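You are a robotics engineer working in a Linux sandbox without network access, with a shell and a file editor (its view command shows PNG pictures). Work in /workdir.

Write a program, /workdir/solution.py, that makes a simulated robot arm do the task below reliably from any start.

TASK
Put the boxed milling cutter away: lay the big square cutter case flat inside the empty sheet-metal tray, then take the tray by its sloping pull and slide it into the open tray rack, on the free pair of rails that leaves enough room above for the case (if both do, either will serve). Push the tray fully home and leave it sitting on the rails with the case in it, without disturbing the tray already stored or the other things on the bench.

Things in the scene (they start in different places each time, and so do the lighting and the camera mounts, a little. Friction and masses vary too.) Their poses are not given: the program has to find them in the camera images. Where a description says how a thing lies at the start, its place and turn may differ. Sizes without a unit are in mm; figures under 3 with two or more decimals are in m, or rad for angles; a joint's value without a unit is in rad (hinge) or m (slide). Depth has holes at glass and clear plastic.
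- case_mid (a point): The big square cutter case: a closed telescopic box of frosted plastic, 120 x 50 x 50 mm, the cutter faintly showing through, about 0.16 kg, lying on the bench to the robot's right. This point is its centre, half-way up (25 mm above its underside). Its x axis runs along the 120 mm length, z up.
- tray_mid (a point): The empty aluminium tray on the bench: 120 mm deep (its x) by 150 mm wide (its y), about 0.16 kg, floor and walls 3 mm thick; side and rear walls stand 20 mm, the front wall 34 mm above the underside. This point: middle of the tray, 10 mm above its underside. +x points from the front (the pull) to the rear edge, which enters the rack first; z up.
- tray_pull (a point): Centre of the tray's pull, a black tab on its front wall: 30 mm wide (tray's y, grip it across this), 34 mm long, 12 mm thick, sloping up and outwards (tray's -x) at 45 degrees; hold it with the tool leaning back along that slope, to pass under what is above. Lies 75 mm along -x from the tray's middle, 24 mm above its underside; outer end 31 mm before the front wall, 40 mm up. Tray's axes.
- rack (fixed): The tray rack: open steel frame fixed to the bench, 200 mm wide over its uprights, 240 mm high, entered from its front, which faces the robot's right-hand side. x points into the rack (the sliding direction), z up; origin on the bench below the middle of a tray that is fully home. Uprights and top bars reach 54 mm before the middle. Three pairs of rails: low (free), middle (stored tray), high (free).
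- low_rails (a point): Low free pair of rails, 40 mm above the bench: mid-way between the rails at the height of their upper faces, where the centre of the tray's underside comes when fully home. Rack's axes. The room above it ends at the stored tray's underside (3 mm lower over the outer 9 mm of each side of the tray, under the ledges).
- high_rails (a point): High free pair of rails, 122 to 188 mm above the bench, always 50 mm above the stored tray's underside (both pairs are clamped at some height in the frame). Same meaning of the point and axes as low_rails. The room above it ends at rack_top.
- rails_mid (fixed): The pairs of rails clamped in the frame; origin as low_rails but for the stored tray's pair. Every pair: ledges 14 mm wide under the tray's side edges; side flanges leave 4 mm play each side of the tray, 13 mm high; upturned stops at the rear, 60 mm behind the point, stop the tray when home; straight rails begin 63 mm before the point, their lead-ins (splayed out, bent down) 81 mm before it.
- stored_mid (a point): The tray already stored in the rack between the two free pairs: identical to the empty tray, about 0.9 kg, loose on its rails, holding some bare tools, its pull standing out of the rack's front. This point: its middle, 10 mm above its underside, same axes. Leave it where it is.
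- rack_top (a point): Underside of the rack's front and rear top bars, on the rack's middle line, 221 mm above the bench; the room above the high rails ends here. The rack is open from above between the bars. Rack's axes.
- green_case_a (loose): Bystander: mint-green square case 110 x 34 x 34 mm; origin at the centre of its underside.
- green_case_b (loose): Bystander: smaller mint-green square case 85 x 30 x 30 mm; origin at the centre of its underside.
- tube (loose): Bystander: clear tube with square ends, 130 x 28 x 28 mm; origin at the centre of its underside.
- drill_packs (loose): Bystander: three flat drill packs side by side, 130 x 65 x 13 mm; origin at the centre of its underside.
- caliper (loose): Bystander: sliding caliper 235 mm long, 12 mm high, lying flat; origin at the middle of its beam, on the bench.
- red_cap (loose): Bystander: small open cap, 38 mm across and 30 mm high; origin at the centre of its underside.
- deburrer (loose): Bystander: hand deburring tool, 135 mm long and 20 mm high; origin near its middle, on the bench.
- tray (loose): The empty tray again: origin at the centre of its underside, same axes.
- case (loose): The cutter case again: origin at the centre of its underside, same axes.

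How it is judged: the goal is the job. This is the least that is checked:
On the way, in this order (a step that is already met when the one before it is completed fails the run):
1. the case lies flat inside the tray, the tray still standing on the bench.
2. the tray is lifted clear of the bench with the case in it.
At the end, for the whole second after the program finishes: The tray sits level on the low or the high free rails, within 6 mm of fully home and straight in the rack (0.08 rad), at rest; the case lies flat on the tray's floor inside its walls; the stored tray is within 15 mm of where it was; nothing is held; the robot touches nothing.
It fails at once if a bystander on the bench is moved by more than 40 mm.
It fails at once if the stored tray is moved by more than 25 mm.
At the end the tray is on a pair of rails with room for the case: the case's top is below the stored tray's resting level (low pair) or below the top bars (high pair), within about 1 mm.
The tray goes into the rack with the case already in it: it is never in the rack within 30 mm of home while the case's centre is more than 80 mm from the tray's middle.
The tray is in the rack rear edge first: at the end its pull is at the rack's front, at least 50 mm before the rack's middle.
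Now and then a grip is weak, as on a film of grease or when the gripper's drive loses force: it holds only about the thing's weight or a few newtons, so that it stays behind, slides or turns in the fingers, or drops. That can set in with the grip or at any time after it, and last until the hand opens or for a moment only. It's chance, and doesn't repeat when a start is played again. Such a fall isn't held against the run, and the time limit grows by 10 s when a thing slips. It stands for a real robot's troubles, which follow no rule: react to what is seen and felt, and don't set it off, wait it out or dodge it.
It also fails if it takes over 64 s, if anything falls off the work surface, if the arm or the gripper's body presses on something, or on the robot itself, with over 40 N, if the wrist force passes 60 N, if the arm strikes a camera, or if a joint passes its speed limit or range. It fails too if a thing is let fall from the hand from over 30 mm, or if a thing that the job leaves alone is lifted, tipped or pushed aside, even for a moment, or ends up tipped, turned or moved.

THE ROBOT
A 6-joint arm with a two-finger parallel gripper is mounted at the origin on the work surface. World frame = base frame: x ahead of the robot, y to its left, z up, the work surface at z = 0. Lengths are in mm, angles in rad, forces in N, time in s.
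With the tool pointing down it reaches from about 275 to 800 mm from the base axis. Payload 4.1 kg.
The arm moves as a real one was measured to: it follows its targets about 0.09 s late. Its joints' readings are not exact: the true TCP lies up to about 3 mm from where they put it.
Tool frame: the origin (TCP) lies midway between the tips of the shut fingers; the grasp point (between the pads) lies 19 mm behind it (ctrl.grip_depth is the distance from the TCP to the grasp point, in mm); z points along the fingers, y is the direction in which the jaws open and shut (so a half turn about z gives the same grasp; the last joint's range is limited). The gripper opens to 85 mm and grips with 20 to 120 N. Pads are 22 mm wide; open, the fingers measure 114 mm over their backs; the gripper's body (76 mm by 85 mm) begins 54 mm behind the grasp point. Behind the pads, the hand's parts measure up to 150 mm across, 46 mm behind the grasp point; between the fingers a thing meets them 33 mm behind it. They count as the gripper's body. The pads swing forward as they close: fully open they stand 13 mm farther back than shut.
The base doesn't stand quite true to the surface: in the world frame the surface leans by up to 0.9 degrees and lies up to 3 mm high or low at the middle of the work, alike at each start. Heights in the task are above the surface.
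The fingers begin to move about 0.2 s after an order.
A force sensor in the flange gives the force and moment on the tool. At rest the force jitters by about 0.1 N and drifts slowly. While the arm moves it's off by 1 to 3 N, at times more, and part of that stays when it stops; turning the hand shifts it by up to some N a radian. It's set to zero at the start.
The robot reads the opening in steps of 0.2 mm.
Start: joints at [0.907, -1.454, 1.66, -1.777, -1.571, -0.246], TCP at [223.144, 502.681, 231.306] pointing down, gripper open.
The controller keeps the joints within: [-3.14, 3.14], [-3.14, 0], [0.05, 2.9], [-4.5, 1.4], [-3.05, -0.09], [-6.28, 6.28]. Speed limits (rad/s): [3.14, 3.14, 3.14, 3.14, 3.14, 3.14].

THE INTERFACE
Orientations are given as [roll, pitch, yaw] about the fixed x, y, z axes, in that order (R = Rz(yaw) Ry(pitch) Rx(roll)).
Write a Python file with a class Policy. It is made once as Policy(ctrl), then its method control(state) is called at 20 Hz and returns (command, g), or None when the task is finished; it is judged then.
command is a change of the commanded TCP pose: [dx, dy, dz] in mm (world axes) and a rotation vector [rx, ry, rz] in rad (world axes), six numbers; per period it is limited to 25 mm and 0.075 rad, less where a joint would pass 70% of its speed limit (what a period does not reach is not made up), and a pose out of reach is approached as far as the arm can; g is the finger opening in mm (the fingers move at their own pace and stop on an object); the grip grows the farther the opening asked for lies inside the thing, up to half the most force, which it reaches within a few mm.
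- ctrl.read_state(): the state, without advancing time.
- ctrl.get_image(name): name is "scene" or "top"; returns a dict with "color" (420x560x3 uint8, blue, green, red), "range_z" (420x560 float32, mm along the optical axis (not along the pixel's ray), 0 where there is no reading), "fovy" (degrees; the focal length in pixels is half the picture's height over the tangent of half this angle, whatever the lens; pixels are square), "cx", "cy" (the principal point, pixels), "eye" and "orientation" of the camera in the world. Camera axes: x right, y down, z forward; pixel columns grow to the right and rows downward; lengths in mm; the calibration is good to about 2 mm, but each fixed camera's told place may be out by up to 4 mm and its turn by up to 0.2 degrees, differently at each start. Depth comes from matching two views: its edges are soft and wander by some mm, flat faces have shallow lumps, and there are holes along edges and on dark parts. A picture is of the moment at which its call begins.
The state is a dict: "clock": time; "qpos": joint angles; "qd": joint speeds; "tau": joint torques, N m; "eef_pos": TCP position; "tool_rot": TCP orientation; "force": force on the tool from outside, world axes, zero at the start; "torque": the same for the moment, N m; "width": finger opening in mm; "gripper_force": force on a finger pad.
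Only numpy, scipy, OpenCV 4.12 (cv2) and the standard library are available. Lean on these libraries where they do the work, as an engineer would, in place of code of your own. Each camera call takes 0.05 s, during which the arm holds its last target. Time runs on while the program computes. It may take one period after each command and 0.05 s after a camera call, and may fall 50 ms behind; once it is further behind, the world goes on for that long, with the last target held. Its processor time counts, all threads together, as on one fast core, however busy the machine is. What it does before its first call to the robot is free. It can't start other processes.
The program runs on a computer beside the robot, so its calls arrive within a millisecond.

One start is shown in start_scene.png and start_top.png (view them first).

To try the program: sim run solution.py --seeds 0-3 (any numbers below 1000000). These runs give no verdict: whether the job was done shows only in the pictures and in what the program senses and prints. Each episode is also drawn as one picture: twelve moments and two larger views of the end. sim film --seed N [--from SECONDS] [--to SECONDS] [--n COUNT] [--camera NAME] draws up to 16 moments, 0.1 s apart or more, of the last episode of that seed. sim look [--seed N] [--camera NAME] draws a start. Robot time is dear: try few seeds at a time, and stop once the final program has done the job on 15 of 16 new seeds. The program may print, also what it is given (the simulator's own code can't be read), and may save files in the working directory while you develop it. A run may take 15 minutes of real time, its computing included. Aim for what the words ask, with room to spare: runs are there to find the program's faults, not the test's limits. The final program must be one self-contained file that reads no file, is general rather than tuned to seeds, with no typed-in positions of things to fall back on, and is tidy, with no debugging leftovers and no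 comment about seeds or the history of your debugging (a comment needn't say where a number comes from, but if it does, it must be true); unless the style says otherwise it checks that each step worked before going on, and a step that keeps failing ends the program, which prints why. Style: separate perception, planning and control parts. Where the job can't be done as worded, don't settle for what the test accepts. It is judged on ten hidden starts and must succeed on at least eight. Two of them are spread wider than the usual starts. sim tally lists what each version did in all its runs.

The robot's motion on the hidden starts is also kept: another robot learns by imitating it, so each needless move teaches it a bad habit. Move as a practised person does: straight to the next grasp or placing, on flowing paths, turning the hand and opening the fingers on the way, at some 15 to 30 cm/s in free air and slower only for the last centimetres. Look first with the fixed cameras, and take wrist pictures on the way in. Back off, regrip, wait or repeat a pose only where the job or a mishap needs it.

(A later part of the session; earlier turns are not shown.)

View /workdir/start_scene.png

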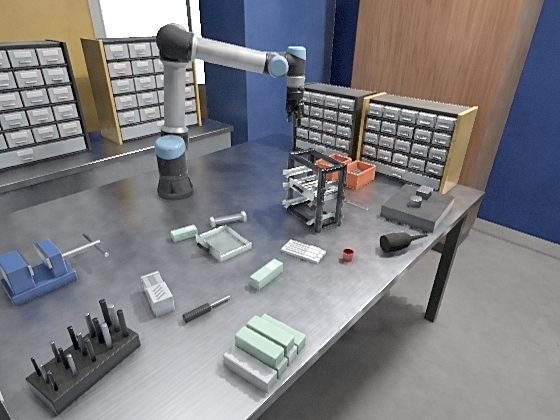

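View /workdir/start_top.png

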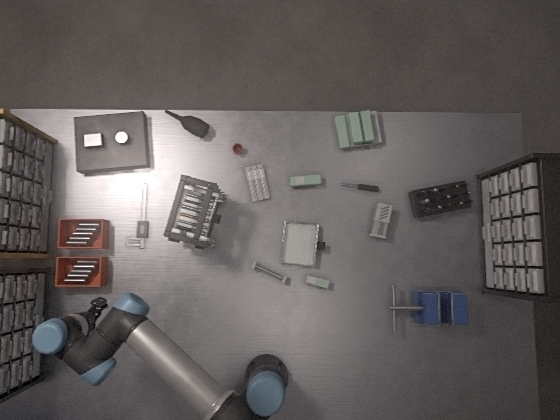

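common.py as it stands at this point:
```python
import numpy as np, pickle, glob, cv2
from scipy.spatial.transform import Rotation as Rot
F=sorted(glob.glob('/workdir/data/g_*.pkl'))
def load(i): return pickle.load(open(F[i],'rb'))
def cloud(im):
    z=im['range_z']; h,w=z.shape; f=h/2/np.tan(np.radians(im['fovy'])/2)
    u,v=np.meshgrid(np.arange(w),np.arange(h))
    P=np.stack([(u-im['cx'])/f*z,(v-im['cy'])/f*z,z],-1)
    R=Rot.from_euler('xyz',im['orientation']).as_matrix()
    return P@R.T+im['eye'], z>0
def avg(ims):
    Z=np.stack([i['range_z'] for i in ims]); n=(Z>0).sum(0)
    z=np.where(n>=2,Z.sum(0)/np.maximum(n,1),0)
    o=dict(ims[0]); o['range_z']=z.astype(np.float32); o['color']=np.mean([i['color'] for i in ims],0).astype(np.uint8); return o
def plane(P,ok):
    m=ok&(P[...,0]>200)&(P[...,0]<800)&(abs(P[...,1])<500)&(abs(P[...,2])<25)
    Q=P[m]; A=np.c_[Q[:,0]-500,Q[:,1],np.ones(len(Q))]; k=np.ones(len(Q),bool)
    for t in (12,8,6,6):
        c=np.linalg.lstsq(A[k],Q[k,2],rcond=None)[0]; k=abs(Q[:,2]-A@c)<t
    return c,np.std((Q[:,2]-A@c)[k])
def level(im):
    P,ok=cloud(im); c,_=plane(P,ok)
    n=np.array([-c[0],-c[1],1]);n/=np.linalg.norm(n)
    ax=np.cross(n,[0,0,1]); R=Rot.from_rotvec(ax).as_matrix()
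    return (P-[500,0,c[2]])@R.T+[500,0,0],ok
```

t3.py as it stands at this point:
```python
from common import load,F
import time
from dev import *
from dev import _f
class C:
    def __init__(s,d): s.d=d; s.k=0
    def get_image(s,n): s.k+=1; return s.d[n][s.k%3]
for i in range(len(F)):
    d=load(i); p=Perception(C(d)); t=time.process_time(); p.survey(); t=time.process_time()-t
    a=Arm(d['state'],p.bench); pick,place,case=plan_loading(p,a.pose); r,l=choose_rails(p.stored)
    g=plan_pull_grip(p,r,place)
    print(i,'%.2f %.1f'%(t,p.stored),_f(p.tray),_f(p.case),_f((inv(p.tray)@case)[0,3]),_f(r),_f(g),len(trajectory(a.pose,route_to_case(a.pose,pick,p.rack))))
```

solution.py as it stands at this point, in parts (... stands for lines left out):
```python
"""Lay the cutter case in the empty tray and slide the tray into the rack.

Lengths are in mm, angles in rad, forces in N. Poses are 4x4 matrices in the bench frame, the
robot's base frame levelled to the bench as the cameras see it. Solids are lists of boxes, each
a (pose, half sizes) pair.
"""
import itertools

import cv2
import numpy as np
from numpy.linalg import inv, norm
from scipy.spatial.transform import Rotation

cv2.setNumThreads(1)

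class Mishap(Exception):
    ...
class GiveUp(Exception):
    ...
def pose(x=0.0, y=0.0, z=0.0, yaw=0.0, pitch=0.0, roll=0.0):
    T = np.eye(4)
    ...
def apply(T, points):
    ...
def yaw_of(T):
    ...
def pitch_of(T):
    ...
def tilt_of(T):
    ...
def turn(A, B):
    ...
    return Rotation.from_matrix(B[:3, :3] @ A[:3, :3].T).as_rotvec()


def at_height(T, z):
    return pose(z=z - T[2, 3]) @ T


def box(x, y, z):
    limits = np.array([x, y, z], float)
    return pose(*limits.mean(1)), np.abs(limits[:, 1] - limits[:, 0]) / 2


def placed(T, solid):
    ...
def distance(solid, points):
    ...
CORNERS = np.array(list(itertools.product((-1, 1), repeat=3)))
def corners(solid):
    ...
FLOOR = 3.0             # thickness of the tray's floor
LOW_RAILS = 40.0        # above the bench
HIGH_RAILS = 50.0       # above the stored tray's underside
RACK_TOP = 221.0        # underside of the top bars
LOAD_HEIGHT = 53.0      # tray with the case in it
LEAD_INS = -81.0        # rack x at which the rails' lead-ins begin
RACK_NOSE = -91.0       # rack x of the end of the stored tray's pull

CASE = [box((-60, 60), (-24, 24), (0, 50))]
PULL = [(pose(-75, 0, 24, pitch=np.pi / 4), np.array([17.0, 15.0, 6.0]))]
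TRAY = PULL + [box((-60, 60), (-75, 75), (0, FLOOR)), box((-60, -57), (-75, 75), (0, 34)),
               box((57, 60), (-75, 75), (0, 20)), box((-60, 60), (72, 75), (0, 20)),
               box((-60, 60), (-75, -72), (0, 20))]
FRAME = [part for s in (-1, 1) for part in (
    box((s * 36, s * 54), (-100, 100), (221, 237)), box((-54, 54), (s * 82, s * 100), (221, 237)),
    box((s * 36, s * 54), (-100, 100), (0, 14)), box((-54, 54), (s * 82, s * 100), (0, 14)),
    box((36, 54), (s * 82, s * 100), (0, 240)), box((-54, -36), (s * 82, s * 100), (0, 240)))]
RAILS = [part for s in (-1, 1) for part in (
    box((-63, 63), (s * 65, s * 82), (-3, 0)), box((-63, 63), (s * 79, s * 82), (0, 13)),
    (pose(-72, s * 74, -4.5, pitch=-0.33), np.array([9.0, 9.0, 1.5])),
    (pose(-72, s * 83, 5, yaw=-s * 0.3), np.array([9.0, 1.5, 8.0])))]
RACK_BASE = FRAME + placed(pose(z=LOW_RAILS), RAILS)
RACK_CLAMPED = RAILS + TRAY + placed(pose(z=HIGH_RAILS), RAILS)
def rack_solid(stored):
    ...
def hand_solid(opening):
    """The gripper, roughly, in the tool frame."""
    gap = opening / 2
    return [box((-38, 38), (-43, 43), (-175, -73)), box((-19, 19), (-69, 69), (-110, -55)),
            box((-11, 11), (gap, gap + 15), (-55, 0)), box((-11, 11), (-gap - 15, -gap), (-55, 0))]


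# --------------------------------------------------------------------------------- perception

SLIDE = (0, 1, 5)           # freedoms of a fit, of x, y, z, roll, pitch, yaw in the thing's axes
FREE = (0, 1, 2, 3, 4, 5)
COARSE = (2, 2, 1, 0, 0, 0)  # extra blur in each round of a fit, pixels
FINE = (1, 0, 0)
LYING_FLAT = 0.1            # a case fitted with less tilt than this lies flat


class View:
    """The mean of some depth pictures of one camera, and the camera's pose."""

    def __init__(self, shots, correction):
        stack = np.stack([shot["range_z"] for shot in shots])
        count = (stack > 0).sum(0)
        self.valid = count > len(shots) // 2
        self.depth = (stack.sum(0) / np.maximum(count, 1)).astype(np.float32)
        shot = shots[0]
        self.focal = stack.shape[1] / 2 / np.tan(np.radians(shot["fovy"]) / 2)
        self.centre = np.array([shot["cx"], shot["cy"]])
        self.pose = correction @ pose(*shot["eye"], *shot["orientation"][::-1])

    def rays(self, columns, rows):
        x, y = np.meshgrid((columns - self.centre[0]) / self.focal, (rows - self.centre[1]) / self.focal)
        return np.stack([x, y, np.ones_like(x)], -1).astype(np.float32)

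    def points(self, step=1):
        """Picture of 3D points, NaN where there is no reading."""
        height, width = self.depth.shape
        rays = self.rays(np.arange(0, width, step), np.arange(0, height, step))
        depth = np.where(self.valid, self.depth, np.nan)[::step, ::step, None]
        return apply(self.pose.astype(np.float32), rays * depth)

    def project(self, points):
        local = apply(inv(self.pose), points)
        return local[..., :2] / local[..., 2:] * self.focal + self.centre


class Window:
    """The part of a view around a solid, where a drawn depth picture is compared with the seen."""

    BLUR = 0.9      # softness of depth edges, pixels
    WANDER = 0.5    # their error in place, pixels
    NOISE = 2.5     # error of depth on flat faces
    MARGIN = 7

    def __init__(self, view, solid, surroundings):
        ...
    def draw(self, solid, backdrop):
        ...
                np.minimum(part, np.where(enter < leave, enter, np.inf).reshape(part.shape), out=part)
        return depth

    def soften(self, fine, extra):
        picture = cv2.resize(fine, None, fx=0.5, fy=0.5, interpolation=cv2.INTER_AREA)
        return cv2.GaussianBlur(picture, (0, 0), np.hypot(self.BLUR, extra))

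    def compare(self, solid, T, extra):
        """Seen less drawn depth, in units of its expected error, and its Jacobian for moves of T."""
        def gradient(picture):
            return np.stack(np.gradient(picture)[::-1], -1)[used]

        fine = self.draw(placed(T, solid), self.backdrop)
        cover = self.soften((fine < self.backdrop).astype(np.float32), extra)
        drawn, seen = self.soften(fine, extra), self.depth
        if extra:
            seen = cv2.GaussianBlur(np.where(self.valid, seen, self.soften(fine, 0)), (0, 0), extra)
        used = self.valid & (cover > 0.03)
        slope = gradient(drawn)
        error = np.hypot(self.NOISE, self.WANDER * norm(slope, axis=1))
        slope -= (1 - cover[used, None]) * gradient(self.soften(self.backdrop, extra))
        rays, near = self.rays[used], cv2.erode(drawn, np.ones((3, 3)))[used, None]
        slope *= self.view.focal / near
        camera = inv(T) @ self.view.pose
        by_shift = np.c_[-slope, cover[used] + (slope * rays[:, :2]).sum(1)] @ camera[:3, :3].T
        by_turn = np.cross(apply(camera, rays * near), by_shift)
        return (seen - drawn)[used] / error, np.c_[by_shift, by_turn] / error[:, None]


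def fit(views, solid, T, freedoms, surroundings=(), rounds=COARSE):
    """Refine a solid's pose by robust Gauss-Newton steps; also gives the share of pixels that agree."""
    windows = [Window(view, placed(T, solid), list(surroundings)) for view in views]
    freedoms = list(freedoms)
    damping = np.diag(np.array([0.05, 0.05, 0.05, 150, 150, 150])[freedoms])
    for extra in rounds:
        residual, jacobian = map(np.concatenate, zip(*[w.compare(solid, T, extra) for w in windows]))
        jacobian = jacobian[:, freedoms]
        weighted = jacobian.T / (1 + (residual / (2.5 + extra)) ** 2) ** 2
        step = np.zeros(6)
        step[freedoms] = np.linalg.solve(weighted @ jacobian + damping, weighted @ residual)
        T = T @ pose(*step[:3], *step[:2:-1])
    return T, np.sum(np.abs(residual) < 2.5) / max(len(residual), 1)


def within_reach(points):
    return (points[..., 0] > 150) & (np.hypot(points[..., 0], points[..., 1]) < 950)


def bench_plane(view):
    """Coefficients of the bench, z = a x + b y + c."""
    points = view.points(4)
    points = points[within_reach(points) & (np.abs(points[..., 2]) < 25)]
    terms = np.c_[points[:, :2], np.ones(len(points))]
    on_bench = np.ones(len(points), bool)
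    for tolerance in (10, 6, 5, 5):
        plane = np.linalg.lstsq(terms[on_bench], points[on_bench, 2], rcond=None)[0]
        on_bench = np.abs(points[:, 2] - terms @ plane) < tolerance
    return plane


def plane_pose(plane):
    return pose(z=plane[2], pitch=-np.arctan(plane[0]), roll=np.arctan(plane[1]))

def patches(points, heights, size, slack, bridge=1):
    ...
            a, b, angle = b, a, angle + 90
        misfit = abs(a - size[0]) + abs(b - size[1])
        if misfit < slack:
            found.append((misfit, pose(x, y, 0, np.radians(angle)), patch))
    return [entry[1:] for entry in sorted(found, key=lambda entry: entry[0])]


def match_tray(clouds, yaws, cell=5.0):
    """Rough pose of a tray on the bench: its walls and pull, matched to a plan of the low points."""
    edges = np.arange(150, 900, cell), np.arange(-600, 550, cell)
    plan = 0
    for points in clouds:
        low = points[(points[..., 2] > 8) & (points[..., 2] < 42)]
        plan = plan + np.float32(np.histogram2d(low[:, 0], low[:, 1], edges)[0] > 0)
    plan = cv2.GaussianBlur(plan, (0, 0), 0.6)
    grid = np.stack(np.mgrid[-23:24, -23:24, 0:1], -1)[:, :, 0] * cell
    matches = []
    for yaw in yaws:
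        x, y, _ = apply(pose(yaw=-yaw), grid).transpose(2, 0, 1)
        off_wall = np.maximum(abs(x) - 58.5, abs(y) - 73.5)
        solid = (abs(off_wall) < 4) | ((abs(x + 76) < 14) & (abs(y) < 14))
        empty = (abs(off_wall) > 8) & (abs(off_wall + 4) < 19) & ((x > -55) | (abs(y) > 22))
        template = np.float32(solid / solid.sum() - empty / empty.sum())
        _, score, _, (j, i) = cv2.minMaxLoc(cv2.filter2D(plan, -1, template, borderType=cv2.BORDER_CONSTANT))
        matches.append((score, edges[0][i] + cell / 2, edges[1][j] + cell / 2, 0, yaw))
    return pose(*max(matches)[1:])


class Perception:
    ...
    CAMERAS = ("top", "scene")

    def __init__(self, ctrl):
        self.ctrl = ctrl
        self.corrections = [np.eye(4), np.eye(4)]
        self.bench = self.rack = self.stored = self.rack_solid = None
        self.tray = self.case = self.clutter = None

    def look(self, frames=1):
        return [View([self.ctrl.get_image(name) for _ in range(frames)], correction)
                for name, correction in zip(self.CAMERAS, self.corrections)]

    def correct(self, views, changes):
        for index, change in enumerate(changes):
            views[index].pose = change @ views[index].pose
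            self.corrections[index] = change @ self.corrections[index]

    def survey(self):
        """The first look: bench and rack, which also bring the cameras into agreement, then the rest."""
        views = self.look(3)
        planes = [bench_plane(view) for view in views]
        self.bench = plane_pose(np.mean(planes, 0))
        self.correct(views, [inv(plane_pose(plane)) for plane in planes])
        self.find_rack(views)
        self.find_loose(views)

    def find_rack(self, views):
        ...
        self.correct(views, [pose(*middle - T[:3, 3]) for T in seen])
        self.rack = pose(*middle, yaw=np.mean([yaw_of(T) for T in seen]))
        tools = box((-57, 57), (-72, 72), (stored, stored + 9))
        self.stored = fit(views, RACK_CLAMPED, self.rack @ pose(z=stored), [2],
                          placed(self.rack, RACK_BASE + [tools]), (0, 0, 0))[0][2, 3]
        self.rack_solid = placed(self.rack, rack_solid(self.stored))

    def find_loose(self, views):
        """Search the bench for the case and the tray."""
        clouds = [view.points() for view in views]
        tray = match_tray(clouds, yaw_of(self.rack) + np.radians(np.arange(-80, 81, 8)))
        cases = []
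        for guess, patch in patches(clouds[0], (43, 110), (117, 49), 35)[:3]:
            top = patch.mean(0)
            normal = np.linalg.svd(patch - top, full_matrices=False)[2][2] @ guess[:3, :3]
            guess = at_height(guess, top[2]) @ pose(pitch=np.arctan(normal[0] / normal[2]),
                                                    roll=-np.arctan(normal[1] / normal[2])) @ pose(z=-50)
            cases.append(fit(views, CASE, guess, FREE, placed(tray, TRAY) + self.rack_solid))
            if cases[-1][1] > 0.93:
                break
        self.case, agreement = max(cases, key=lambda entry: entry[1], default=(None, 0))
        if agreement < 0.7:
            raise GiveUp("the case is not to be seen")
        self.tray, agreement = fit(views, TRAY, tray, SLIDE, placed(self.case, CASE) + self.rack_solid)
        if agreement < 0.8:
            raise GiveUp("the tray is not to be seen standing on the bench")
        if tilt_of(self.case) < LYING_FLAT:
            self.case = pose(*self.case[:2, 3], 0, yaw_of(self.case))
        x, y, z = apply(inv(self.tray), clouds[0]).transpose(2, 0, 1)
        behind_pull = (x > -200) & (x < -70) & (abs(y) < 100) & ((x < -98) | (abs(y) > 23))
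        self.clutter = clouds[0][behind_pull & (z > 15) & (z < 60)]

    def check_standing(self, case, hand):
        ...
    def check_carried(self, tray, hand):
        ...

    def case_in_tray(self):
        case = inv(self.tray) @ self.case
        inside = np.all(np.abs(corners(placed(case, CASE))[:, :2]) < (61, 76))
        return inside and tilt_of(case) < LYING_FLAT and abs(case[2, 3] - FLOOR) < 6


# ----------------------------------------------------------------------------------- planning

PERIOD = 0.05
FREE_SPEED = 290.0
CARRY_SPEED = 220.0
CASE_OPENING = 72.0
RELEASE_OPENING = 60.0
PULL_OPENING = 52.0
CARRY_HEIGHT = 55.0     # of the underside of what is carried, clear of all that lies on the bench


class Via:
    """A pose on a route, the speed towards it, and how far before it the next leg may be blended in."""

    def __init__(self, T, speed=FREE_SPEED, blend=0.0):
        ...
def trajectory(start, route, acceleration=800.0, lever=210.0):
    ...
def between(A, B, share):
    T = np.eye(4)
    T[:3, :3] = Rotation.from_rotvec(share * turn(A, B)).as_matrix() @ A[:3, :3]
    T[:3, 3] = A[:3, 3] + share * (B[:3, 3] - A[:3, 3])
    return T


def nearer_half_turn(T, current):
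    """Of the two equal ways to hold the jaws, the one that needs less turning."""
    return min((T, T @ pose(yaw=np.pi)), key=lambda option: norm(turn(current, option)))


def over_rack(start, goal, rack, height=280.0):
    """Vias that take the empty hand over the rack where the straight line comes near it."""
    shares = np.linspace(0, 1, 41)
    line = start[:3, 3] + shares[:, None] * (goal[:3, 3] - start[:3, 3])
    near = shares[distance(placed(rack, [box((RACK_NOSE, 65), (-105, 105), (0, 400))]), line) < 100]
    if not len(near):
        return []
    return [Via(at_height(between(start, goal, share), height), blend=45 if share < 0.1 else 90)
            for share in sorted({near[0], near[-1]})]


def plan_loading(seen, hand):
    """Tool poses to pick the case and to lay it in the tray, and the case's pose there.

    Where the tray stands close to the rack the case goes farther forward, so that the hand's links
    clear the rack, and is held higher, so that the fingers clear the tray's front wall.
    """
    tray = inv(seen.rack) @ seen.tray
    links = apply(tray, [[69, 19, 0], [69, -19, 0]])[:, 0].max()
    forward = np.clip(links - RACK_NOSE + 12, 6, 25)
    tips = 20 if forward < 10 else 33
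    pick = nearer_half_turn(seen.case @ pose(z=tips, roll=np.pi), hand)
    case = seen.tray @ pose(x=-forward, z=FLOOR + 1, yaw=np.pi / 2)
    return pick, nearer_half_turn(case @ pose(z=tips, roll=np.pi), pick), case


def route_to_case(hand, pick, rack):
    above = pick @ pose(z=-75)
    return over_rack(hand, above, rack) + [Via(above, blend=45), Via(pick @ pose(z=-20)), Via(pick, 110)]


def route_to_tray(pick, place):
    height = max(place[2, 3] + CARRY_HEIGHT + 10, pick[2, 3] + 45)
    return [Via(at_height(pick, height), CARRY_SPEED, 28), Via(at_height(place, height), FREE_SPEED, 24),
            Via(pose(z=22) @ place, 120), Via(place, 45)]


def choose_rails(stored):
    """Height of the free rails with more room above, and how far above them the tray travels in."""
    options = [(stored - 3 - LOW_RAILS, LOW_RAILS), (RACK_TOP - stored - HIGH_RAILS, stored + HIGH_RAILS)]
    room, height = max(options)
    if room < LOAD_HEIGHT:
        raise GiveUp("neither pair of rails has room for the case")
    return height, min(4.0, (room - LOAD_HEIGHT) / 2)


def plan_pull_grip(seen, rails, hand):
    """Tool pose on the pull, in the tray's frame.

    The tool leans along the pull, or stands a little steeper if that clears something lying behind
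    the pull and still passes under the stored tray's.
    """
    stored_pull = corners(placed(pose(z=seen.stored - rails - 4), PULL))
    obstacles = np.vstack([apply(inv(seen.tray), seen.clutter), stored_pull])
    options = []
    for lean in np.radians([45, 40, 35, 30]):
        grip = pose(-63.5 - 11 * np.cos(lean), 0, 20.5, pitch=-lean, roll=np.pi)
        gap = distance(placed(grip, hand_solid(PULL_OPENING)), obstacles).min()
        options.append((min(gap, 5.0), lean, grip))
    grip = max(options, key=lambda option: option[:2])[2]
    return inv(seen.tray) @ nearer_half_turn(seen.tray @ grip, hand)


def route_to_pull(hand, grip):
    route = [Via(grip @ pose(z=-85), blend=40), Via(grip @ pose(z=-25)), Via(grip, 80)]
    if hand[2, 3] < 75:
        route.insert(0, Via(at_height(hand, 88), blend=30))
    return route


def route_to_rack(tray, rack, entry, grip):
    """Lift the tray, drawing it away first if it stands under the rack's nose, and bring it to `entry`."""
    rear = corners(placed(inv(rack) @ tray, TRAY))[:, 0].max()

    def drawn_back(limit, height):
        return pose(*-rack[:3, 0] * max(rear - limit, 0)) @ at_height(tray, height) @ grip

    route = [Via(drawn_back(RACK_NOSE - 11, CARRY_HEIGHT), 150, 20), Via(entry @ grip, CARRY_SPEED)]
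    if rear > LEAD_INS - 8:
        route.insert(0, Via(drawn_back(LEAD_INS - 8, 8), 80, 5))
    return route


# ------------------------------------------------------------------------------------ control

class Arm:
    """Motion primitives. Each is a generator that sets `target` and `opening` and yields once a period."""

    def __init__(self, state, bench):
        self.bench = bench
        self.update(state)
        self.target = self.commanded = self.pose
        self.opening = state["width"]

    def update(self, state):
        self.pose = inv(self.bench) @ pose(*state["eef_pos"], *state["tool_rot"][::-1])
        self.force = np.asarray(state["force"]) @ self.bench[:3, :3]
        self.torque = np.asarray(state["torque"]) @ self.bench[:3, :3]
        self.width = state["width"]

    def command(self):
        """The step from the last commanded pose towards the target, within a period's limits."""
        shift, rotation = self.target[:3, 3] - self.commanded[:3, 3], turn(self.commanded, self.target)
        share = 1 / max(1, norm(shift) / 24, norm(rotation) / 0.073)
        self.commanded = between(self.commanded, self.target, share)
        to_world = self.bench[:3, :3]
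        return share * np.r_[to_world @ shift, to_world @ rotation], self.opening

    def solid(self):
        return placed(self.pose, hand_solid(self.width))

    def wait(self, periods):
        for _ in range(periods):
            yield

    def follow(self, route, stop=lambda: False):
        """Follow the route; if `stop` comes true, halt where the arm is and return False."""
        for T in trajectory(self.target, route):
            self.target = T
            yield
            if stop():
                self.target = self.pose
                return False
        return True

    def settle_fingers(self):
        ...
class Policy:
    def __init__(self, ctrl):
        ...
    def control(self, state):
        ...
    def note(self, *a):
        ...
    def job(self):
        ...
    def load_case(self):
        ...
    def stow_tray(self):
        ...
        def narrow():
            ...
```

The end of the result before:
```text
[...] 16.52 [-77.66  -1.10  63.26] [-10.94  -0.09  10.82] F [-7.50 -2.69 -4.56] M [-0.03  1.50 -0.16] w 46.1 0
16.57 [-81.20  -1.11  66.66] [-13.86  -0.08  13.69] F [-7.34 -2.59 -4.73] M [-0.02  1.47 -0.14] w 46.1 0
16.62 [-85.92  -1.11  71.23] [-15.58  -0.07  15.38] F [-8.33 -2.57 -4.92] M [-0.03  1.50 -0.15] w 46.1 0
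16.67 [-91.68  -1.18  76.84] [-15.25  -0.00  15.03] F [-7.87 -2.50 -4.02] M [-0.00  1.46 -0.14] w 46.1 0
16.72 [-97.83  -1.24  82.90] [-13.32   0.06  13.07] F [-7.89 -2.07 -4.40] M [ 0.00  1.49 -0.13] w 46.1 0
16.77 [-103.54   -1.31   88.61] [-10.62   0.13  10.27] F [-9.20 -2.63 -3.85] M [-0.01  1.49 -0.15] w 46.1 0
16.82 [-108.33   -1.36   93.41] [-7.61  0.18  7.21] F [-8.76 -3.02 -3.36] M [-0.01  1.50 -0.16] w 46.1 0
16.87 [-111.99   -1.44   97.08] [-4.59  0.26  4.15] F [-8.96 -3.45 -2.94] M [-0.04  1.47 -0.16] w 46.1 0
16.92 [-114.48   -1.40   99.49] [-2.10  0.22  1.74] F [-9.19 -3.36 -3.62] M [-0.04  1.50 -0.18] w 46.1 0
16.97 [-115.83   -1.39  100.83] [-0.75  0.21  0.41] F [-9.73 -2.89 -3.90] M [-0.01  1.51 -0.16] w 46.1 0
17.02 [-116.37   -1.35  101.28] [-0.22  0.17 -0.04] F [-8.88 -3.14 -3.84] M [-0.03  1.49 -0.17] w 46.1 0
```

```bash
cd /workdir; python3 - <<'E'
s=open('solution.py').read()
def sub(a,b,new):
    global s
    i=s.index(a); j=s.index(b,i) if b else len(s)
    s=s[:i]+new+s[j:]
def rep(a,b):
    global s
    assert s.count(a)==1,a
    s=s.replace(a,b)

rep('''def box(x, y, z):''','''def levelled(T, z=0.0):
    return pose(T[0, 3], T[1, 3], z, yaw_of(T))


def pitched(T, pivot, angle):
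    """T turned about its y axis, which is laid through a point given in T's own frame."""
    return T @ pose(*pivot, pitch=angle) @ pose(*np.negative(pivot))


def box(x, y, z):''')
rep('''CASE = [box''','''PULL_PIVOT = (-79, 0, 28)   # where the pads hold the pull, in the tray's frame
REAR_EDGE = (60, 0, 0)

CASE = [box''')
rep('''    """The gripper, roughly, in the tool frame."""''','''    """The gripper and wrist, roughly, in the tool frame."""''')
rep("(-175, -73))","(-320, -73))")
rep('''lies flat
''','''lies flat
SURE = 0.75                 # support of a fit that is taken as found
''')

sub('    def compare(self','def within_reach','''    def compare(self, solid, T, extra):
        """Compare the solid at T with the picture.

        Gives seen less drawn depth in units of its expected error, the Jacobian of the drawn depth
        for moves of T, and a vote for or against from each unhidden pixel the solid would change.
        """
        def gradient(picture):
            return np.stack(np.gradient(picture)[::-1], -1)[used]

        fine = self.draw(placed(T, solid), self.backdrop)
        cover = self.soften((fine < self.backdrop).astype(np.float32), extra)
        drawn, without, seen = self.soften(fine, extra), self.soften(self.backdrop, extra), self.depth
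        if extra:
            seen = cv2.GaussianBlur(np.where(self.valid, seen, self.soften(fine, 0)), (0, 0), extra)
        used = self.valid & (cover > 0.03) & (seen > drawn - self.HIDDEN)
        slope = gradient(drawn)
        error = np.hypot(self.NOISE, self.WANDER * norm(slope, axis=1))
        slope -= (1 - cover[used, None]) * gradient(without)
        rays, near = self.rays[used], cv2.erode(drawn, np.ones((3, 3)))[used, None]
        slope *= self.view.focal / near
        camera = inv(T) @ self.view.pose
        by_shift = np.c_[-slope, cover[used] + (slope * rays[:, :2]).sum(1)] @ camera[:3, :3].T
        by_turn = np.cross(apply(camera, rays * near), by_shift)
        miss, change = (seen - drawn)[used], (without - drawn)[used]
        votes = ((np.abs(miss) < 3 * error) & (miss < 0.6 * change))[(change > 9) & (cover[used] > 0.3)]
        return miss / error, np.c_[by_shift, by_turn] / error[:, None], votes


def fit(views, solid, T, freedoms, surroundings=(), rounds=COARSE):
    """Refine a solid's pose by robust Gauss-Newton steps. Also gives its support, from 0 to 1."""
    windows = [Window(view, placed(T, solid), list(surroundings)) for view in views]
    freedoms = list(freedoms)
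    damping = np.diag(np.array([0.05, 0.05, 0.05, 150, 150, 150])[freedoms])
    for extra in rounds:
        residual, jacobian, votes = map(np.concatenate, zip(*[w.compare(solid, T, extra) for w in windows]))
        jacobian = jacobian[:, freedoms]
        weighted = jacobian.T / (1 + (residual / (2.5 + extra)) ** 2) ** 2
        step = np.zeros(6)
        step[freedoms] = np.linalg.solve(weighted @ jacobian + damping, weighted @ residual)
        T = T @ pose(*step[:3], *step[:2:-1])
    return T, votes.sum() / max(len(votes), 120)


def best_fit(views, solid, guesses, surroundings):
    """The best supported free fit that starts from one of the guesses."""
    rough = [fit(views, solid, T, FREE, surroundings, (3, 2, 1)) for T in guesses]
    T, support = max(rough, key=lambda entry: entry[1], default=(None, 0.0))
    return fit(views, solid, T, FREE, surroundings) if rough else (T, support)


''')
rep('''    MARGIN = 7
''','''    HIDDEN = 70.0   # a pixel this much nearer than drawn shows something in front
    MARGIN = 7
''')

sub('def match_tray','def match_tray','''def case_guesses(points):
    """Rough poses of the case from patches that may be its upper face."""
    guesses = []
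    for flat, patch in patches(points, (43, 110), (117, 49), 40)[:3]:
        top = patch.mean(0)
        normal = np.linalg.svd(patch - top, full_matrices=False)[2][2] @ flat[:3, :3]
        tilt = pose(pitch=np.arctan(normal[0] / normal[2]), roll=-np.arctan(normal[1] / normal[2]))
        guesses.append(at_height(flat, top[2]) @ tilt @ pose(z=-50))
    return guesses


def clutter_points(view, known):
    """Points of whatever lies on the bench outside the outlines of the known solid."""
    points = view.points()
    outline = np.zeros(view.depth.shape, np.uint8)
    for part in known:
        cv2.fillConvexPoly(outline, cv2.convexHull(np.int32(view.project(corners([part])).round())), 1)
    raised = within_reach(points) & (points[..., 2] > 9) & (points[..., 2] < 100)
    raised &= cv2.dilate(outline, np.ones((3, 3))) == 0
    return points[cv2.morphologyEx(np.uint8(raised), cv2.MORPH_OPEN, np.ones((3, 3))) > 0]


''')

sub('    def look(self','    def correct','''    def look(self, frames=1, cameras=CAMERAS):
        return [View([self.ctrl.get_image(name) for _ in range(frames)], correction)
                for name, correction in zip(self.CAMERAS, self.corrections) if name in cameras]

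''')
rep('''        self.find_loose(views)
''','''        self.search(views, [])
''')
sub('    def find_loose','# ----------------------------------------------------------------------------------- planning','''    def search(self, views, hand, tray_guesses=()):
        """Search the whole bench for the case and the tray; the tray is also tried at the guesses."""
        clouds = [view.points() for view in views]
        around = hand + self.rack_solid
        tray = match_tray(clouds, yaw_of(self.rack) + np.radians(np.arange(-88, 89, 8)))
        case, support = best_fit(views, CASE, case_guesses(clouds[0]), around)
        beside_tray = around + (placed(case, CASE) if support > 0.5 else [])
        tray, tray_support = fit(views, TRAY, tray, SLIDE, beside_tray)
        if tray_support < 0.85 and tray_guesses:
            other, other_support = best_fit(views, TRAY, [tray, *tray_guesses], beside_tray)
            if other_support > tray_support + 0.05:
                tray, tray_support = other, other_support
        if tray_support < 0.6:
            raise GiveUp("the tray is not to be seen standing upright")
        around = around + placed(tray, TRAY)
        if support < SURE:
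            inside = [tray @ pose(x=x, z=FLOOR, yaw=np.pi / 2) for x in (-25, 0, 25)]
            case, support = best_fit(views, CASE, inside + case_guesses(clouds[0]), around)
        if support < 0.6:
            raise GiveUp("the case is not to be seen lying down")
        self.tray = tray
        self.case = levelled(case) if tilt_of(case) < LYING_FLAT and case[2, 3] < 6 else case
        self.clutter = clutter_points(views[0], placed(tray, TRAY) + placed(case, CASE) + self.rack_solid)

    def confirm(self, case, hand):
        """Look again at the resting tray and at the case, expected at the given pose."""
        views = self.look()
        around = hand + self.rack_solid
        case, case_support = fit(views, CASE, case, FREE, around + placed(self.tray, TRAY), (2, 2, 1, 0))
        tray, tray_support = fit(views, TRAY, self.tray, SLIDE, around + placed(case, CASE), FINE)
        self.note("confirm", case_support, tray_support, tray, inv(tray) @ case)
        if min(case_support, tray_support) < SURE:
            return False
        self.case, self.tray = case, tray
        return True

    def held_case(self, expected, hand):
        """The pose of the case in the fingers, from one picture from the side."""
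        guesses = [expected, pose(z=-18) @ expected]
        views = self.look(cameras=("scene",))
        fits = [fit(views, CASE, T, FREE, hand + placed(self.tray, TRAY), (2, 1, 0)) for T in guesses]
        self.note("held", *[(inv(expected) @ T, k) for T, k in fits])
        return max(fits, key=lambda entry: entry[1])[0]

    def loaded_tray(self, expected, hand, views):
        """Follow the tray and the case in it to about the expected pose; False if they are not there."""
        around = hand + self.rack_solid
        case = levelled(inv(self.tray) @ self.case, FLOOR)
        tray, _ = fit(views, TRAY + placed(case, CASE), expected, FREE, around, (2, 2, 1))
        for guess in (case, pose(x=28 - case[0, 3]) @ case):
            found, case_support = fit(views, CASE, tray @ guess, SLIDE, around + placed(tray, TRAY), (2, 1, 0))
            if case_support > SURE:
                break
        case = inv(tray) @ found
        tray, support = fit(views, TRAY + placed(case, CASE), tray, FREE, around, (0, 0, 0))
        self.note("loaded", case_support, support, inv(expected) @ tray, case)
        if min(case_support, support) < SURE:
            return False
        self.tray, self.case = tray, tray @ case
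        return self.case_in_tray()

    def swung_tray(self, level, hand, views):
        """The pose of a tray that may have swung down from `level` about the pads."""
        guesses = [pitched(level, PULL_PIVOT, angle) for angle in np.radians(np.arange(0, 91, 10))]
        guesses = [T for T in guesses if apply(T, REAR_EDGE)[2] > -15]
        return best_fit(views, TRAY, guesses, hand + self.rack_solid)[0]

    def case_in_tray(self):
        case = inv(self.tray) @ self.case
        inside = np.all(np.abs(corners(placed(case, CASE))[:, :2]) < (62, 77))
        return inside and tilt_of(case) < LYING_FLAT and abs(case[2, 3] - FLOOR) < 6


''')

rep('''CARRY_SPEED = 220.0
''','''CARRY_SPEED = 220.0
TOUCH_SPEED = 18.0      # slow enough to stop on a hard contact
''')
sub('def nearer_half_turn','def over_rack','''def nearer_half_turn(T, current):
    """Of the two equal ways to hold the jaws, the one that turns the last joint less."""
    wrists = [apply(tool, (0, 0, -270)) for tool in (current, T)]
    swung = pose(yaw=np.arctan2(*wrists[1][1::-1]) - np.arctan2(*wrists[0][1::-1])) @ current
    return min((T, T @ pose(yaw=np.pi)), key=lambda option: norm(turn(swung, option)))


def first_clear(tools, opening, obstacles, margin=5.0):
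    """The first tool pose that keeps the margin from the obstacle points, or else the clearest."""
    def gap(T):
        return distance(placed(T, hand_solid(opening)), obstacles).min(initial=margin)

    return max(tools, key=gap)


''')
sub('def plan_loading','def choose_rails','''def plan_loading(seen, hand):
    """The tool's pose on the case, in the case's frame, and the case's pose in the tray.

    Where the tray stands close to the rack the case goes farther forward, so that the hand's links
    clear the rack, and is held higher, so that the fingers clear the tray's front wall.
    """
    links = apply(inv(seen.rack) @ seen.tray, [[69, 19, 0], [69, -19, 0]])[:, 0].max()
    forward = np.clip(links - RACK_NOSE + 12, 6, 25)
    by_wall = forward > 10 or distance(placed(seen.tray, TRAY), seen.case[None, :3, 3])[0] < 60
    tools = [seen.case @ pose(z=tips, roll=np.pi) for tips in ((35, 38) if by_wall else (20, 27, 35, 38))]
    pick = nearer_half_turn(first_clear(tools, CASE_OPENING, seen.clutter), hand)
    grip = inv(seen.case) @ pick
    place = nearer_half_turn(seen.tray @ pose(x=-forward, z=FLOOR + 1, yaw=np.pi / 2) @ grip, pick)
    return grip, place @ inv(grip)


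def route_to_case(hand, pick, rack):
    above = pick @ pose(z=-75)
    return over_rack(hand, above, rack) + [Via(above, blend=45), Via(pick @ pose(z=-20)), Via(pick, 110)]


def route_to_tray(pick, place):
    height = max(place[2, 3] + CARRY_HEIGHT + 10, pick[2, 3] + 55)
    return [Via(at_height(pick, height), CARRY_SPEED, 28), Via(at_height(place, height), FREE_SPEED, 24),
            *route_down(place, 5)]


def route_down(place, slow_part):
    return [Via(pose(z=slow_part) @ place, 120), Via(place, TOUCH_SPEED)]


def route_aside(hand):
    """Draw the hand in towards the base, out of the cameras' way."""
    bearing = min(np.arctan2(hand[1, 3], hand[0, 3]), -0.3)
    aside = pose(310 * np.cos(bearing), 310 * np.sin(bearing), 150, yaw_of(hand), roll=np.pi)
    return [Via(aside)]


''')
sub('def plan_pull_grip','# ------------------------------------------------------------------------------------ control','''def plan_pull_grip(seen, rails, hand):
    """The tool's pose on the pull, in the tray's frame, with the fingertips just short of the wall.

    The tool leans along the pull, or stands a little steeper if that clears something lying behind
    the pull and still passes under the stored tray's.
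    """
    stored_pull = corners(placed(seen.tray @ pose(z=seen.stored - rails - 4), PULL))
    tools = [seen.tray @ pose(-63.5 - 11 * np.cos(lean), 0, 20.5, pitch=-lean, roll=np.pi)
             for lean in np.radians([45, 40, 35, 30])]
    tool = first_clear(tools, PULL_OPENING, np.vstack([seen.clutter, stored_pull]))
    return inv(seen.tray) @ nearer_half_turn(tool, hand)


def route_to_pull(hand, tool):
    route = [Via(tool @ pose(z=-25)), Via(tool, 80)]
    if norm((inv(tool) @ hand)[:2, 3]) < 12 and norm(turn(hand, tool)) < 0.3:
        return route
    route.insert(0, Via(tool @ pose(z=-85), blend=40))
    if hand[2, 3] < 70:
        route.insert(0, Via(at_height(hand, 88), blend=30))
    return route


def route_to_rack(tray, rack, entry, grip):
    """Lift the tray, drawing it away first if it stands under the rack's nose, and bring it to `entry`."""
    rear = corners(placed(inv(rack) @ tray, TRAY))[:, 0].max()
    lowest = corners(placed(tray, TRAY))[:, 2].min()

    def drawn_back(limit, height):
        return pose(*-rack[:3, 0] * max(rear - limit, 0)) @ pose(z=height - lowest) @ tray @ grip

    route = [Via(drawn_back(RACK_NOSE - 11, CARRY_HEIGHT), 150, 20), Via(entry @ grip, CARRY_SPEED)]
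    if rear > LEAD_INS - 8:
        route.insert(0, Via(drawn_back(LEAD_INS - 8, 8), 80, 5))
    return route


def route_home(depth, home, lift, grip):
    """Slide the tray in from rack x = `depth`: gently past the lead-ins, then on until it is stopped."""
    stages = [(-145, lift, 100, 6), (-115, lift, 75, 0), (-50, lift, 130, 10), (-7, 1.5, 110, 0),
              (12, 1.5, TOUCH_SPEED, 0)]
    return [Via(home @ pose(x=x, z=z) @ grip, speed, blend) for x, z, speed, blend in stages if x > depth + 2]


def route_to_lay_down(tray, hand, spot, clutter):
    """Lay down a tray that has swung in the fingers: rear edge first, then in an arc about that edge.

    A tray that hangs free goes back to `spot`; any other stays where it is, on whatever lies there.
    """
    edge, angle = apply(tray, REAR_EDGE), pitch_of(tray)
    heading = np.arctan2(-tray[0, 1], tray[1, 1])
    pivot = apply(tray, PULL_PIVOT)
    if edge[2] > 40:
        flat = spot
    else:
        flat = pose(edge[0], edge[1], 0, heading) @ pose(*np.negative(REAR_EDGE))
    x, y, z = apply(inv(flat), clutter).T
    rest = z[(x > -100) & (x < -10) & (abs(y) < 70)].max(initial=0.0)

    def tool(angle, height):
        T = pose(yaw=yaw_of(flat) - heading) @ hand
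        T[:3, 3] = apply(pitched(flat, REAR_EDGE, angle), PULL_PIVOT) + (0, 0, height) + T[:3, :3] @ reach
        return T

    reach = (hand[:3, 3] - pivot) @ hand[:3, :3]
    route = [Via(tool(angle, max(edge[2], CARRY_HEIGHT)), 150, 15)] if edge[2] > 40 else []
    end = rest / 150
    return route + [Via(tool(a, 0), 70, 8) for a in np.linspace(max(angle, end), end, 6)[:-1]] + [
        Via(tool(end, 1), 30)]


''')

sub('    def follow(self',None,'''    def follow(self, route, stop=lambda: False, bump=15.0):
        """Follow the route. Returns False if `stop` came true; a sudden force is a mishap."""
        forces = deque([self.force], maxlen=4)
        for T in trajectory(self.target, route):
            self.target = T
            yield
            if stop():
                return False
            if norm(self.force - forces[0]) > bump:
                self.relax()
                raise Mishap("the hand struck something")
            forces.append(self.force)
        return True

    def slide(self, route, axes, limit=7.0):
        """Follow the route along x of `axes`, giving way to forces across it. True if it was stopped."""
        unloaded, give = self.force, np.zeros(3)
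        for T in trajectory(self.target, route):
            self.target = pose(*axes[:3, :3] @ give) @ T
            yield
            force = (self.force - unloaded) @ axes[:3, :3]
            if -force[0] > limit + 0.5 * norm(force[1:]) or norm(force) > 25 or self.width < PULL_WIDTH[0]:
                self.relax()
                return True
            give[1:] += 0.015 * (force[1:] - np.clip(force[1:], -4, 4))
        return False

    def pressed(self, limit):
        """A test for being pushed up with the given force since about half a second."""
        forces = deque([self.force[2]], maxlen=10)

        def test():
            forces.append(self.force[2])
            return self.force[2] - np.median(forces) > limit
        return test

    def relax(self):
        """Stay where the arm is, so that it does not go on pressing."""
        self.target = self.pose

    def close(self, opening):
        """Close the fingers and wait until they stand still."""
        self.opening, start = opening, self.width
        for period in range(30):
            before = self.width
            yield
            if abs(self.width - before) < 0.3 and (self.width < start - 1 or period > 8):
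                return

    def open(self, opening):
        """Open the fingers and wait until they are nearly there."""
        self.opening = opening
        for _ in range(20):
            if self.width > opening - 5:
                return
            yield

    def holds(self, widths):
        return widths[0] < self.width < widths[1]


class LoadWatch:
    """Tells from the moment about the jaws whether the tray still stands out from the hand."""

    LIGHTEST = 0.65     # N m; tray and case together give about 0.85

    def __init__(self, arm):
        self.arm = arm
        self.unloaded = self.moment()
        self.loads = []

    def moment(self):
        across = np.cross((0, 0, 1), self.arm.pose[:3, 2])
        return self.arm.torque @ across / norm(across)

    def fallen(self):
        self.loads.append(self.moment() - self.unloaded)
        return len(self.loads) > 1 and max(self.loads[-2:]) < 0.65 * max(np.median(self.loads), self.LIGHTEST)


class Policy:
    """Runs the job as a generator that is advanced once a period."""

    ATTEMPTS = 4

    def __init__(self, ctrl):
        self.ctrl = ctrl
        self.seen = Perception(ctrl)
        self.arm = self.home = self.lift = None
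        self.tray_guesses = []
        self.steps = self.job()

    def control(self, state):
        if self.arm:
            self.arm.update(state)
        try:
            next(self.steps)
        except StopIteration:
            return None
        except GiveUp as reason:
            print("Stopped:", reason)
            return None
        return self.arm.command()

    def job(self):
        seen = self.seen
        seen.survey()
        self.arm = Arm(self.ctrl.read_state(), seen.bench)
        rails, self.lift = choose_rails(seen.stored)
        self.home = seen.rack @ pose(z=rails)
        self.note("start", seen.stored, seen.rack, seen.tray, seen.case, rails)
        for attempt in range(self.ATTEMPTS):
            try:
                if attempt:
                    yield from self.recover()
                if not seen.case_in_tray():
                    yield from self.load_case()
                yield from self.stow_tray()
                print("Done: the tray is home with the case in it.")
                return
            except Mishap as mishap:
                self.note("mishap")
                print("Mishap:", mishap)
        yield from self.let_go()
        raise GiveUp("too many mishaps")

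    def let_go(self):
        """Open the hand and draw it back, unless it is clear of the tray and the case already."""
        arm = self.arm
        yield from arm.wait(2)
        leaning = arm.pose[2, 2] > -0.94
        yield from arm.open(PULL_OPENING if leaning else min(max(arm.width + 10, RELEASE_OPENING), 84))
        back = 50 if leaning else 90 - arm.target[2, 3]
        if back > 5:
            yield from arm.follow([Via(arm.target @ pose(z=-back), 200)], bump=40)
            yield from arm.wait(2)
        return leaning

    def recover(self):
        """Free the hand and find the tray and the case again."""
        arm, seen = self.arm, self.seen
        leaning = yield from self.let_go()
        if not self.tray_guesses and seen.confirm(seen.case, arm.solid()):
            return
        if not leaning:
            yield from arm.follow(route_aside(arm.target))
            yield from arm.wait(2)
        seen.search(seen.look(2), arm.solid(), self.tray_guesses)
        self.note("found", seen.tray, inv(seen.tray) @ seen.case)
        self.tray_guesses = []

    def load_case(self):
        arm, seen = self.arm, self.seen
        if seen.tray[2, 3] > 25:
            raise GiveUp("the case is out of the tray, and the tray is not on the bench")
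        grip, laid = plan_loading(seen, arm.target)
        pick, place = seen.case @ grip, laid @ grip
        self.note("to case", grip, inv(seen.tray) @ laid)
        arm.opening = CASE_OPENING
        yield from arm.follow(route_to_case(arm.target, pick, seen.rack))
        yield from arm.close(CASE_WIDTH[0] - 5)
        if not arm.holds(CASE_WIDTH):
            raise Mishap("the fingers missed the case")
        yield from self.lay_case(pick, place, grip)
        arm.opening = RELEASE_OPENING
        yield from arm.wait(2)
        found = seen.confirm(laid, arm.solid())
        yield from arm.open(RELEASE_OPENING)
        if not (found and seen.case_in_tray()):
            seen.case = laid
            raise Mishap("the case is not lying flat in the tray")

    def lay_case(self, pick, place, grip):
        """Carry the case into the tray, glancing at it on the way in case it has slid in the fingers."""
        arm, pressed = self.arm, self.arm.pressed(5)
        sunk = None

        def interrupted():
            nonlocal sunk
            if sunk is None and norm(arm.pose[:2, 3] - place[:2, 3]) < 25 and arm.pose[2, 3] > place[2, 3] + 45:
                expected = arm.pose @ inv(grip)
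                sunk = expected[2, 3] - corners(placed(self.seen.held_case(expected, arm.solid()), CASE))[:, 2].min()
                if sunk > 8:
                    return True
            return not arm.holds(CASE_WIDTH) or (sunk is not None and pressed())

        arrived = yield from arm.follow(route_to_tray(pick, place), interrupted)
        if not arrived and arm.holds(CASE_WIDTH) and sunk > 8:
            route = [Via(at_height(place, arm.target[2, 3]), 120, 5), *route_down(place, min(sunk + 7, 50))]
            arrived = yield from arm.follow(route, lambda: not arm.holds(CASE_WIDTH) or pressed())
        self.note("laid", arrived, sunk, inv(place) @ arm.pose)
        if not arm.holds(CASE_WIDTH):
            raise Mishap("the case slipped from the fingers")
        if not arrived:
            arm.relax()

    def stow_tray(self):
        arm, seen = self.arm, self.seen
        grip = plan_pull_grip(seen, self.home[2, 3], arm.target)
        self.note("to pull", grip)
        racked = inv(self.home) @ seen.tray
        on_rails = racked[0, 3] > -100 and norm(racked[1:3, 3]) < 10

        def narrow_when_clear():
            if arm.pose[2, 3] > 60:
                arm.opening = PULL_OPENING

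        yield from arm.follow(route_to_pull(arm.target, seen.tray @ grip), narrow_when_clear)
        arm.opening = PULL_WIDTH[0] - 6
        yield from arm.wait(2)
        watch = LoadWatch(arm)
        loaded = on_rails or (seen.confirm(seen.case, arm.solid()) and seen.case_in_tray())
        yield from arm.close(arm.opening)
        if not loaded:
            raise Mishap("the case is not lying flat in the tray")
        if not arm.holds(PULL_WIDTH):
            raise Mishap("the fingers missed the pull")
        if on_rails:
            yield from self.push_home(grip, racked[0, 3], 1.5)
        else:
            grip = yield from self.carry_tray(grip, watch)
            yield from self.push_home(grip, ENTRY, self.lift)

    def carry_tray(self, grip, watch):
        """Bring the tray before its rails. Returns the grip as the cameras see it there."""
        arm, seen = self.arm, self.seen
        spot, lifted = levelled(seen.tray), arm.pose[2, 3] + 20
        entry = self.home @ pose(x=ENTRY, z=self.lift)
        route = route_to_rack(seen.tray, seen.rack, entry, grip)

        def slipped():
            return not arm.holds(PULL_WIDTH) or ((watch.loads or arm.pose[2, 3] > lifted) and watch.fallen())

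        for _ in range(3):
            arrived = yield from arm.follow(route, slipped)
            yield from arm.wait(2 if arrived else 6)
            expected = arm.pose @ inv(grip)
            self.note("carried", arrived, np.round([min(watch.loads or [0]), np.median(watch.loads or [0]), max(watch.loads or [0])], 2), arm.width)
            self.tray_guesses = [levelled(expected, 15) @ pose(x=x) for x in (0, -25, 25)]
            if not arm.holds(PULL_WIDTH):
                raise Mishap("the tray slipped from the fingers")
            views = seen.look()
            if slipped() or not seen.loaded_tray(expected, arm.solid(), views):
                break
            off = inv(expected) @ seen.tray
            grip = inv(pose(*off[:3, 3], pitch=pitch_of(off))) @ grip
            if arrived and abs(pitch_of(off)) < 0.05 and norm(off[:3, 3]) < 12:
                return grip
            if (entry @ grip)[2, 2] > -0.45:
                break
            route = route_to_rack(seen.tray, seen.rack, entry, grip)[-1:]
        tray = seen.swung_tray(arm.pose @ inv(grip), arm.solid(), views)
        self.note("swung", tray)
        route = route_to_lay_down(tray, arm.target, spot, seen.clutter)
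        if not (yield from arm.follow(route, arm.pressed(14), bump=25)):
            arm.relax()
        self.tray_guesses = [levelled(arm.pose @ inv(grip), z) for z in (0, 15)]
        raise Mishap("the tray turned in the fingers")

    def push_home(self, grip, depth, lift):
        """Slide the tray in against the stops, set it on the rails, let go and check."""
        arm, seen, home = self.arm, self.seen, self.home
        stopped = yield from arm.slide(route_home(depth, home, lift, grip), home)
        depth = (inv(home) @ arm.pose @ inv(grip))[0, 3]
        self.note("pushed", stopped, inv(home) @ arm.pose @ inv(grip))
        self.tray_guesses = fallen_tray_guesses(home, min(depth, 0))
        if not arm.holds(PULL_WIDTH):
            raise Mishap("the tray slipped from the fingers")
        if depth < -45:
            entry = home @ pose(x=ENTRY, z=lift)
            yield from arm.follow([Via(entry @ grip, 100)], bump=30)
            seen.case = entry @ inv(seen.tray) @ seen.case
            seen.tray = entry
            raise Mishap("the tray caught on its way in")
        if not (yield from arm.follow([Via(arm.target @ inv(grip) @ pose(x=-0.4, z=-5) @ grip, 10)], arm.pressed(2.5))):
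            arm.relax()
        self.note("lowered", inv(home) @ arm.pose @ inv(grip))
        yield from self.let_go()
        found = seen.loaded_tray(home @ pose(x=min(depth, 0)), arm.solid(), seen.look())
        off = inv(home) @ seen.tray
        felt_home = stopped and depth > -4
        if not found or off[0, 3] < (-6 if felt_home else -3) or abs(off[2, 3]) > 5 or tilt_of(off) > 0.07:
            raise Mishap("the tray is not sitting at home")
''')
rep('''import itertools
''','''import itertools
from collections import deque
''')
rep('''CARRY_HEIGHT = 55.0 ''','''CASE_WIDTH = 43.0, 56.0     # openings that mean the thing is between the fingers
PULL_WIDTH = 24.0, 36.0
ENTRY = RACK_NOSE - 70      # rack x of the tray's middle as it is lined up with the rails
CARRY_HEIGHT = 55.0 ''')
rep('''def route_to_lay_down''','''def fallen_tray_guesses(home, depth):
    """Where to look for a tray let go at rack x = `depth`: on the rails, or slid back off them."""
    guesses = [home @ pose(x=depth + x) for x in (0, -15)]
    for x in (-110, -125, -140):
        guesses.append(pitched(home @ pose(x=x), REAR_EDGE, -np.arcsin(min(home[2, 3], 50) / 120)))
    return guesses


def route_to_lay_down''')
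open('solution.py','w').write(s)
E
cat >> devtail.py <<'E'
_init = Policy.__init__
def _i(s, ctrl):
    _init(s, ctrl); s.seen.note = s.note
Policy.__init__ = _i
E
cat solution.py devtail.py > dev.py
cat > t3.py <<'E'
from common import load,F
import time,dev
from dev import *
from dev import _f
class C:
    def __init__(s,d): s.d=d; s.k=0
    def get_image(s,n): s.k+=1; return s.d[n][s.k%3]
for i in range(len(F)):
    d=load(i); p=Perception(C(d)); t=time.process_time(); p.survey(); t=time.process_time()-t
    a=Arm(d['state'],p.bench); grip,case=plan_loading(p,a.pose); r,l=choose_rails(p.stored)
    g=plan_pull_grip(p,r,case@grip); V=p.look()
    sup=[fit(V,S,T@pose(y=dy),[0],p.rack_solid,(0,))[1] for S,T in((CASE,p.case),(TRAY,p.tray)) for dy in (0,15,200)]
    print(i,'%.2f %.1f'%(t,p.stored),_f(p.case@grip),_f((inv(p.tray)@case)[0,3]),_f(r),_f(g),np.round(sup,2))
E
OMP_NUM_THREADS=1 python3 t3.py
```

```text
0 1.19 126.4 [542.6 -240.1 20.0 | r180.0 p0.0 y-0.3] -6.00 40.00 [-71.3 0.0 20.5 | r-180.0 p45.0 y-180.0] [0.95 0.5  0.05 0.93 0.56 0.06]
1 1.07 111.6 [521.7 -398.7 20.0 | r-180.0 p0.0 y-16.8] -6.00 40.00 [-71.3 0.0 20.5 | r-180.0 p45.0 y-180.0] [0.95 0.6  0.01 0.95 0.46 0.11]
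2 1.16 125.0 [435.7 -399.9 20.0 | r180.0 p0.0 y-14.2] -6.00 40.00 [-71.3 0.0 20.5 | r-180.0 p45.0 y-180.0] [0.91 0.57 0.02 0.92 0.47 0.07]
3 1.17 98.4 [429.2 -331.1 20.0 | r180.0 p0.0 y-22.6] -6.00 148.45 [-71.3 0.0 20.5 | r-180.0 p45.0 y-180.0] [0.97 0.62 0.01 0.91 0.45 0.09]
4 1.00 83.9 [525.5 -270.2 20.0 | r180.0 p0.0 y-19.4] -6.00 133.90 [-71.3 -0.0 20.5 | r-180.0 p45.0 y-180.0] [0.95 0.57 0.01 0.96 0.6  0.09]
5 1.16 103.2 [402.8 -398.3 20.0 | r180.0 p0.0 y-16.2] -6.00 153.18 [-71.3 0.0 20.5 | r-180.0 p45.0 y-180.0] [0.97 0.6  0.07 0.97 0.67 0.06]
6 0.94 78.0 [522.6 -397.2 20.0 | r180.0 p0.0 y12.3] -6.00 128.02 [-71.3 -0.0 20.5 | r-180.0 p45.0 y-180.0] [0.95 0.52 0.03 0.87 0.56 0.05]
7 1.12 129.4 [479.5 -315.3 20.0 | r180.0 p0.0 y9.9] -6.00 40.00 [-71.3 0.0 20.5 | r-180.0 p45.0 y-180.0] [0.97 0.51 0.11 0.95 0.59 0.04]
8 1.18 72.2 [581.9 -287.0 20.0 | r180.0 p0.0 y26.0] -6.00 122.17 [-71.3 0.0 20.5 | r-180.0 p45.0 y-180.0] [0.97 0.44 0.05 0.98 0.52 0.07]
9 0.97 100.8 [376.9 -298.7 20.0 | r180.0 p0.0 y0.4] -6.00 150.78 [-71.3 0.0 20.5 | r-180.0 p45.0 y-180.0] [0.93 0.52 0.07 0.95 0.47 0.06]
10 1.02 117.2 [448.8 -256.7 20.0 | r180.0 p0.0 y22.5] -6.00 40.00 [-71.3 0.0 20.5 | r-180.0 p45.0 y-180.0] [0.93 0.47 0.06 0.95 0.67 0.07]
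11 0.98 76.4 [473.6 -429.8 20.0 | r-180.0 p0.0 y-13.4] -6.00 126.44 [-71.3 0.0 20.5 | r-180.0 p45.0 y-180.0] [0.95 0.57 0.   0.97 0.59 0.02]
12 1.14 115.9 [482.2 -330.2 20.0 | r180.0 p0.0 y-17.6] -6.00 40.00 [-71.3 0.0 20.5 | r-180.0 p45.0 y-180.0] [0.95 0.58 0.01 0.97 0.54 0.12]
13 1.14 112.0 [541.7 -432.3 35.0 | r-180.0 p0.0 y-2.6] -25.00 40.00 [-71.3 0.0 20.5 | r-180.0 p45.0 y-180.0] [0.94 0.59 0.08 0.93 0.49 0.09]
14 0.93 123.2 [397.4 -210.6 20.0 | r-180.0 p0.0 y-5.7] -6.00 40.00 [-71.3 0.0 20.5 | r-180.0 p45.0 y-180.0] [0.94 0.56 0.01 0.96 0.58 0.08]
15 1.10 119.1 [562.6 -224.5 20.0 | r180.0 p0.0 y32.1] -6.00 40.00 [-71.3 -0.0 20.5 | r-180.0 p45.0 y-180.0] [0.95 0.43 0.07 0.93 0.55 0.06]
16 0.98 116.0 [406.6 -285.2 20.0 | r180.0 p0.0 y4.7] -6.00 40.00 [-71.3 0.0 20.5 | r-180.0 p45.0 y-180.0] [0.98 0.5  0.04 0.96 0.5  0.13]
17 1.06 100.0 [509.0 -435.3 20.0 | r180.0 p0.0 y-27.9] -6.00 150.00 [-71.3 0.0 20.5 | r-180.0 p45.0 y-180.0] [0.95 0.61 0.   0.92 0.47 0.08]
18 1.14 133.7 [486.0 -366.9 20.0 | r180.0 p0.0 y7.4] -6.00 40.00 [-71.3 0.0 20.5 | r-180.0 p45.0 y-180.0] [0.96 0.52 0.05 0.96 0.59 0.04]
19 1.01 123.7 [566.4 -376.8 20.0 | r180.0 p0.0 y19.7] -6.00 40.00 [-71.3 0.0 20.5 | r-180.0 p45.0 y-180.0] [0.96 0.47 0.05 0.94 0.47 0.09]
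20 1.15 78.2 [466.3 -354.0 20.0 | r180.0 p0.0 y-24.9] -6.00 128.22 [-71.3 0.0 20.5 | r-180.0 p45.0 y-180.0] [0.98 0.63 0.01 0.95 0.49 0.11]
21 1.19 99.8 [371.9 -383.8 20.0 | r180.0 p0.0 y-10.4] -6.00 149.84 [-71.3 0.0 20.5 | r-180.0 p45.0 y-180.0] [0.96 0.57 0.09 0.96 0.57 0.11]
22 1.15 127.5 [380.9 -375.3 20.0 | r180.0 p0.0 y2.3] -6.00 40.00 [-71.3 0.0 20.5 | r-180.0 p45.0 y-180.0] [0.94 0.55 0.03 0.96 0.57 0.13]
23 1.16 85.7 [394.4 -351.6 20.0 | r180.0 p0.0 y3.3] -6.00 135.75 [-71.3 0.0 20.5 | r-180.0 p45.0 y-180.0] [0.94 0.54 0.06 0.96 0.55 0.03]
```

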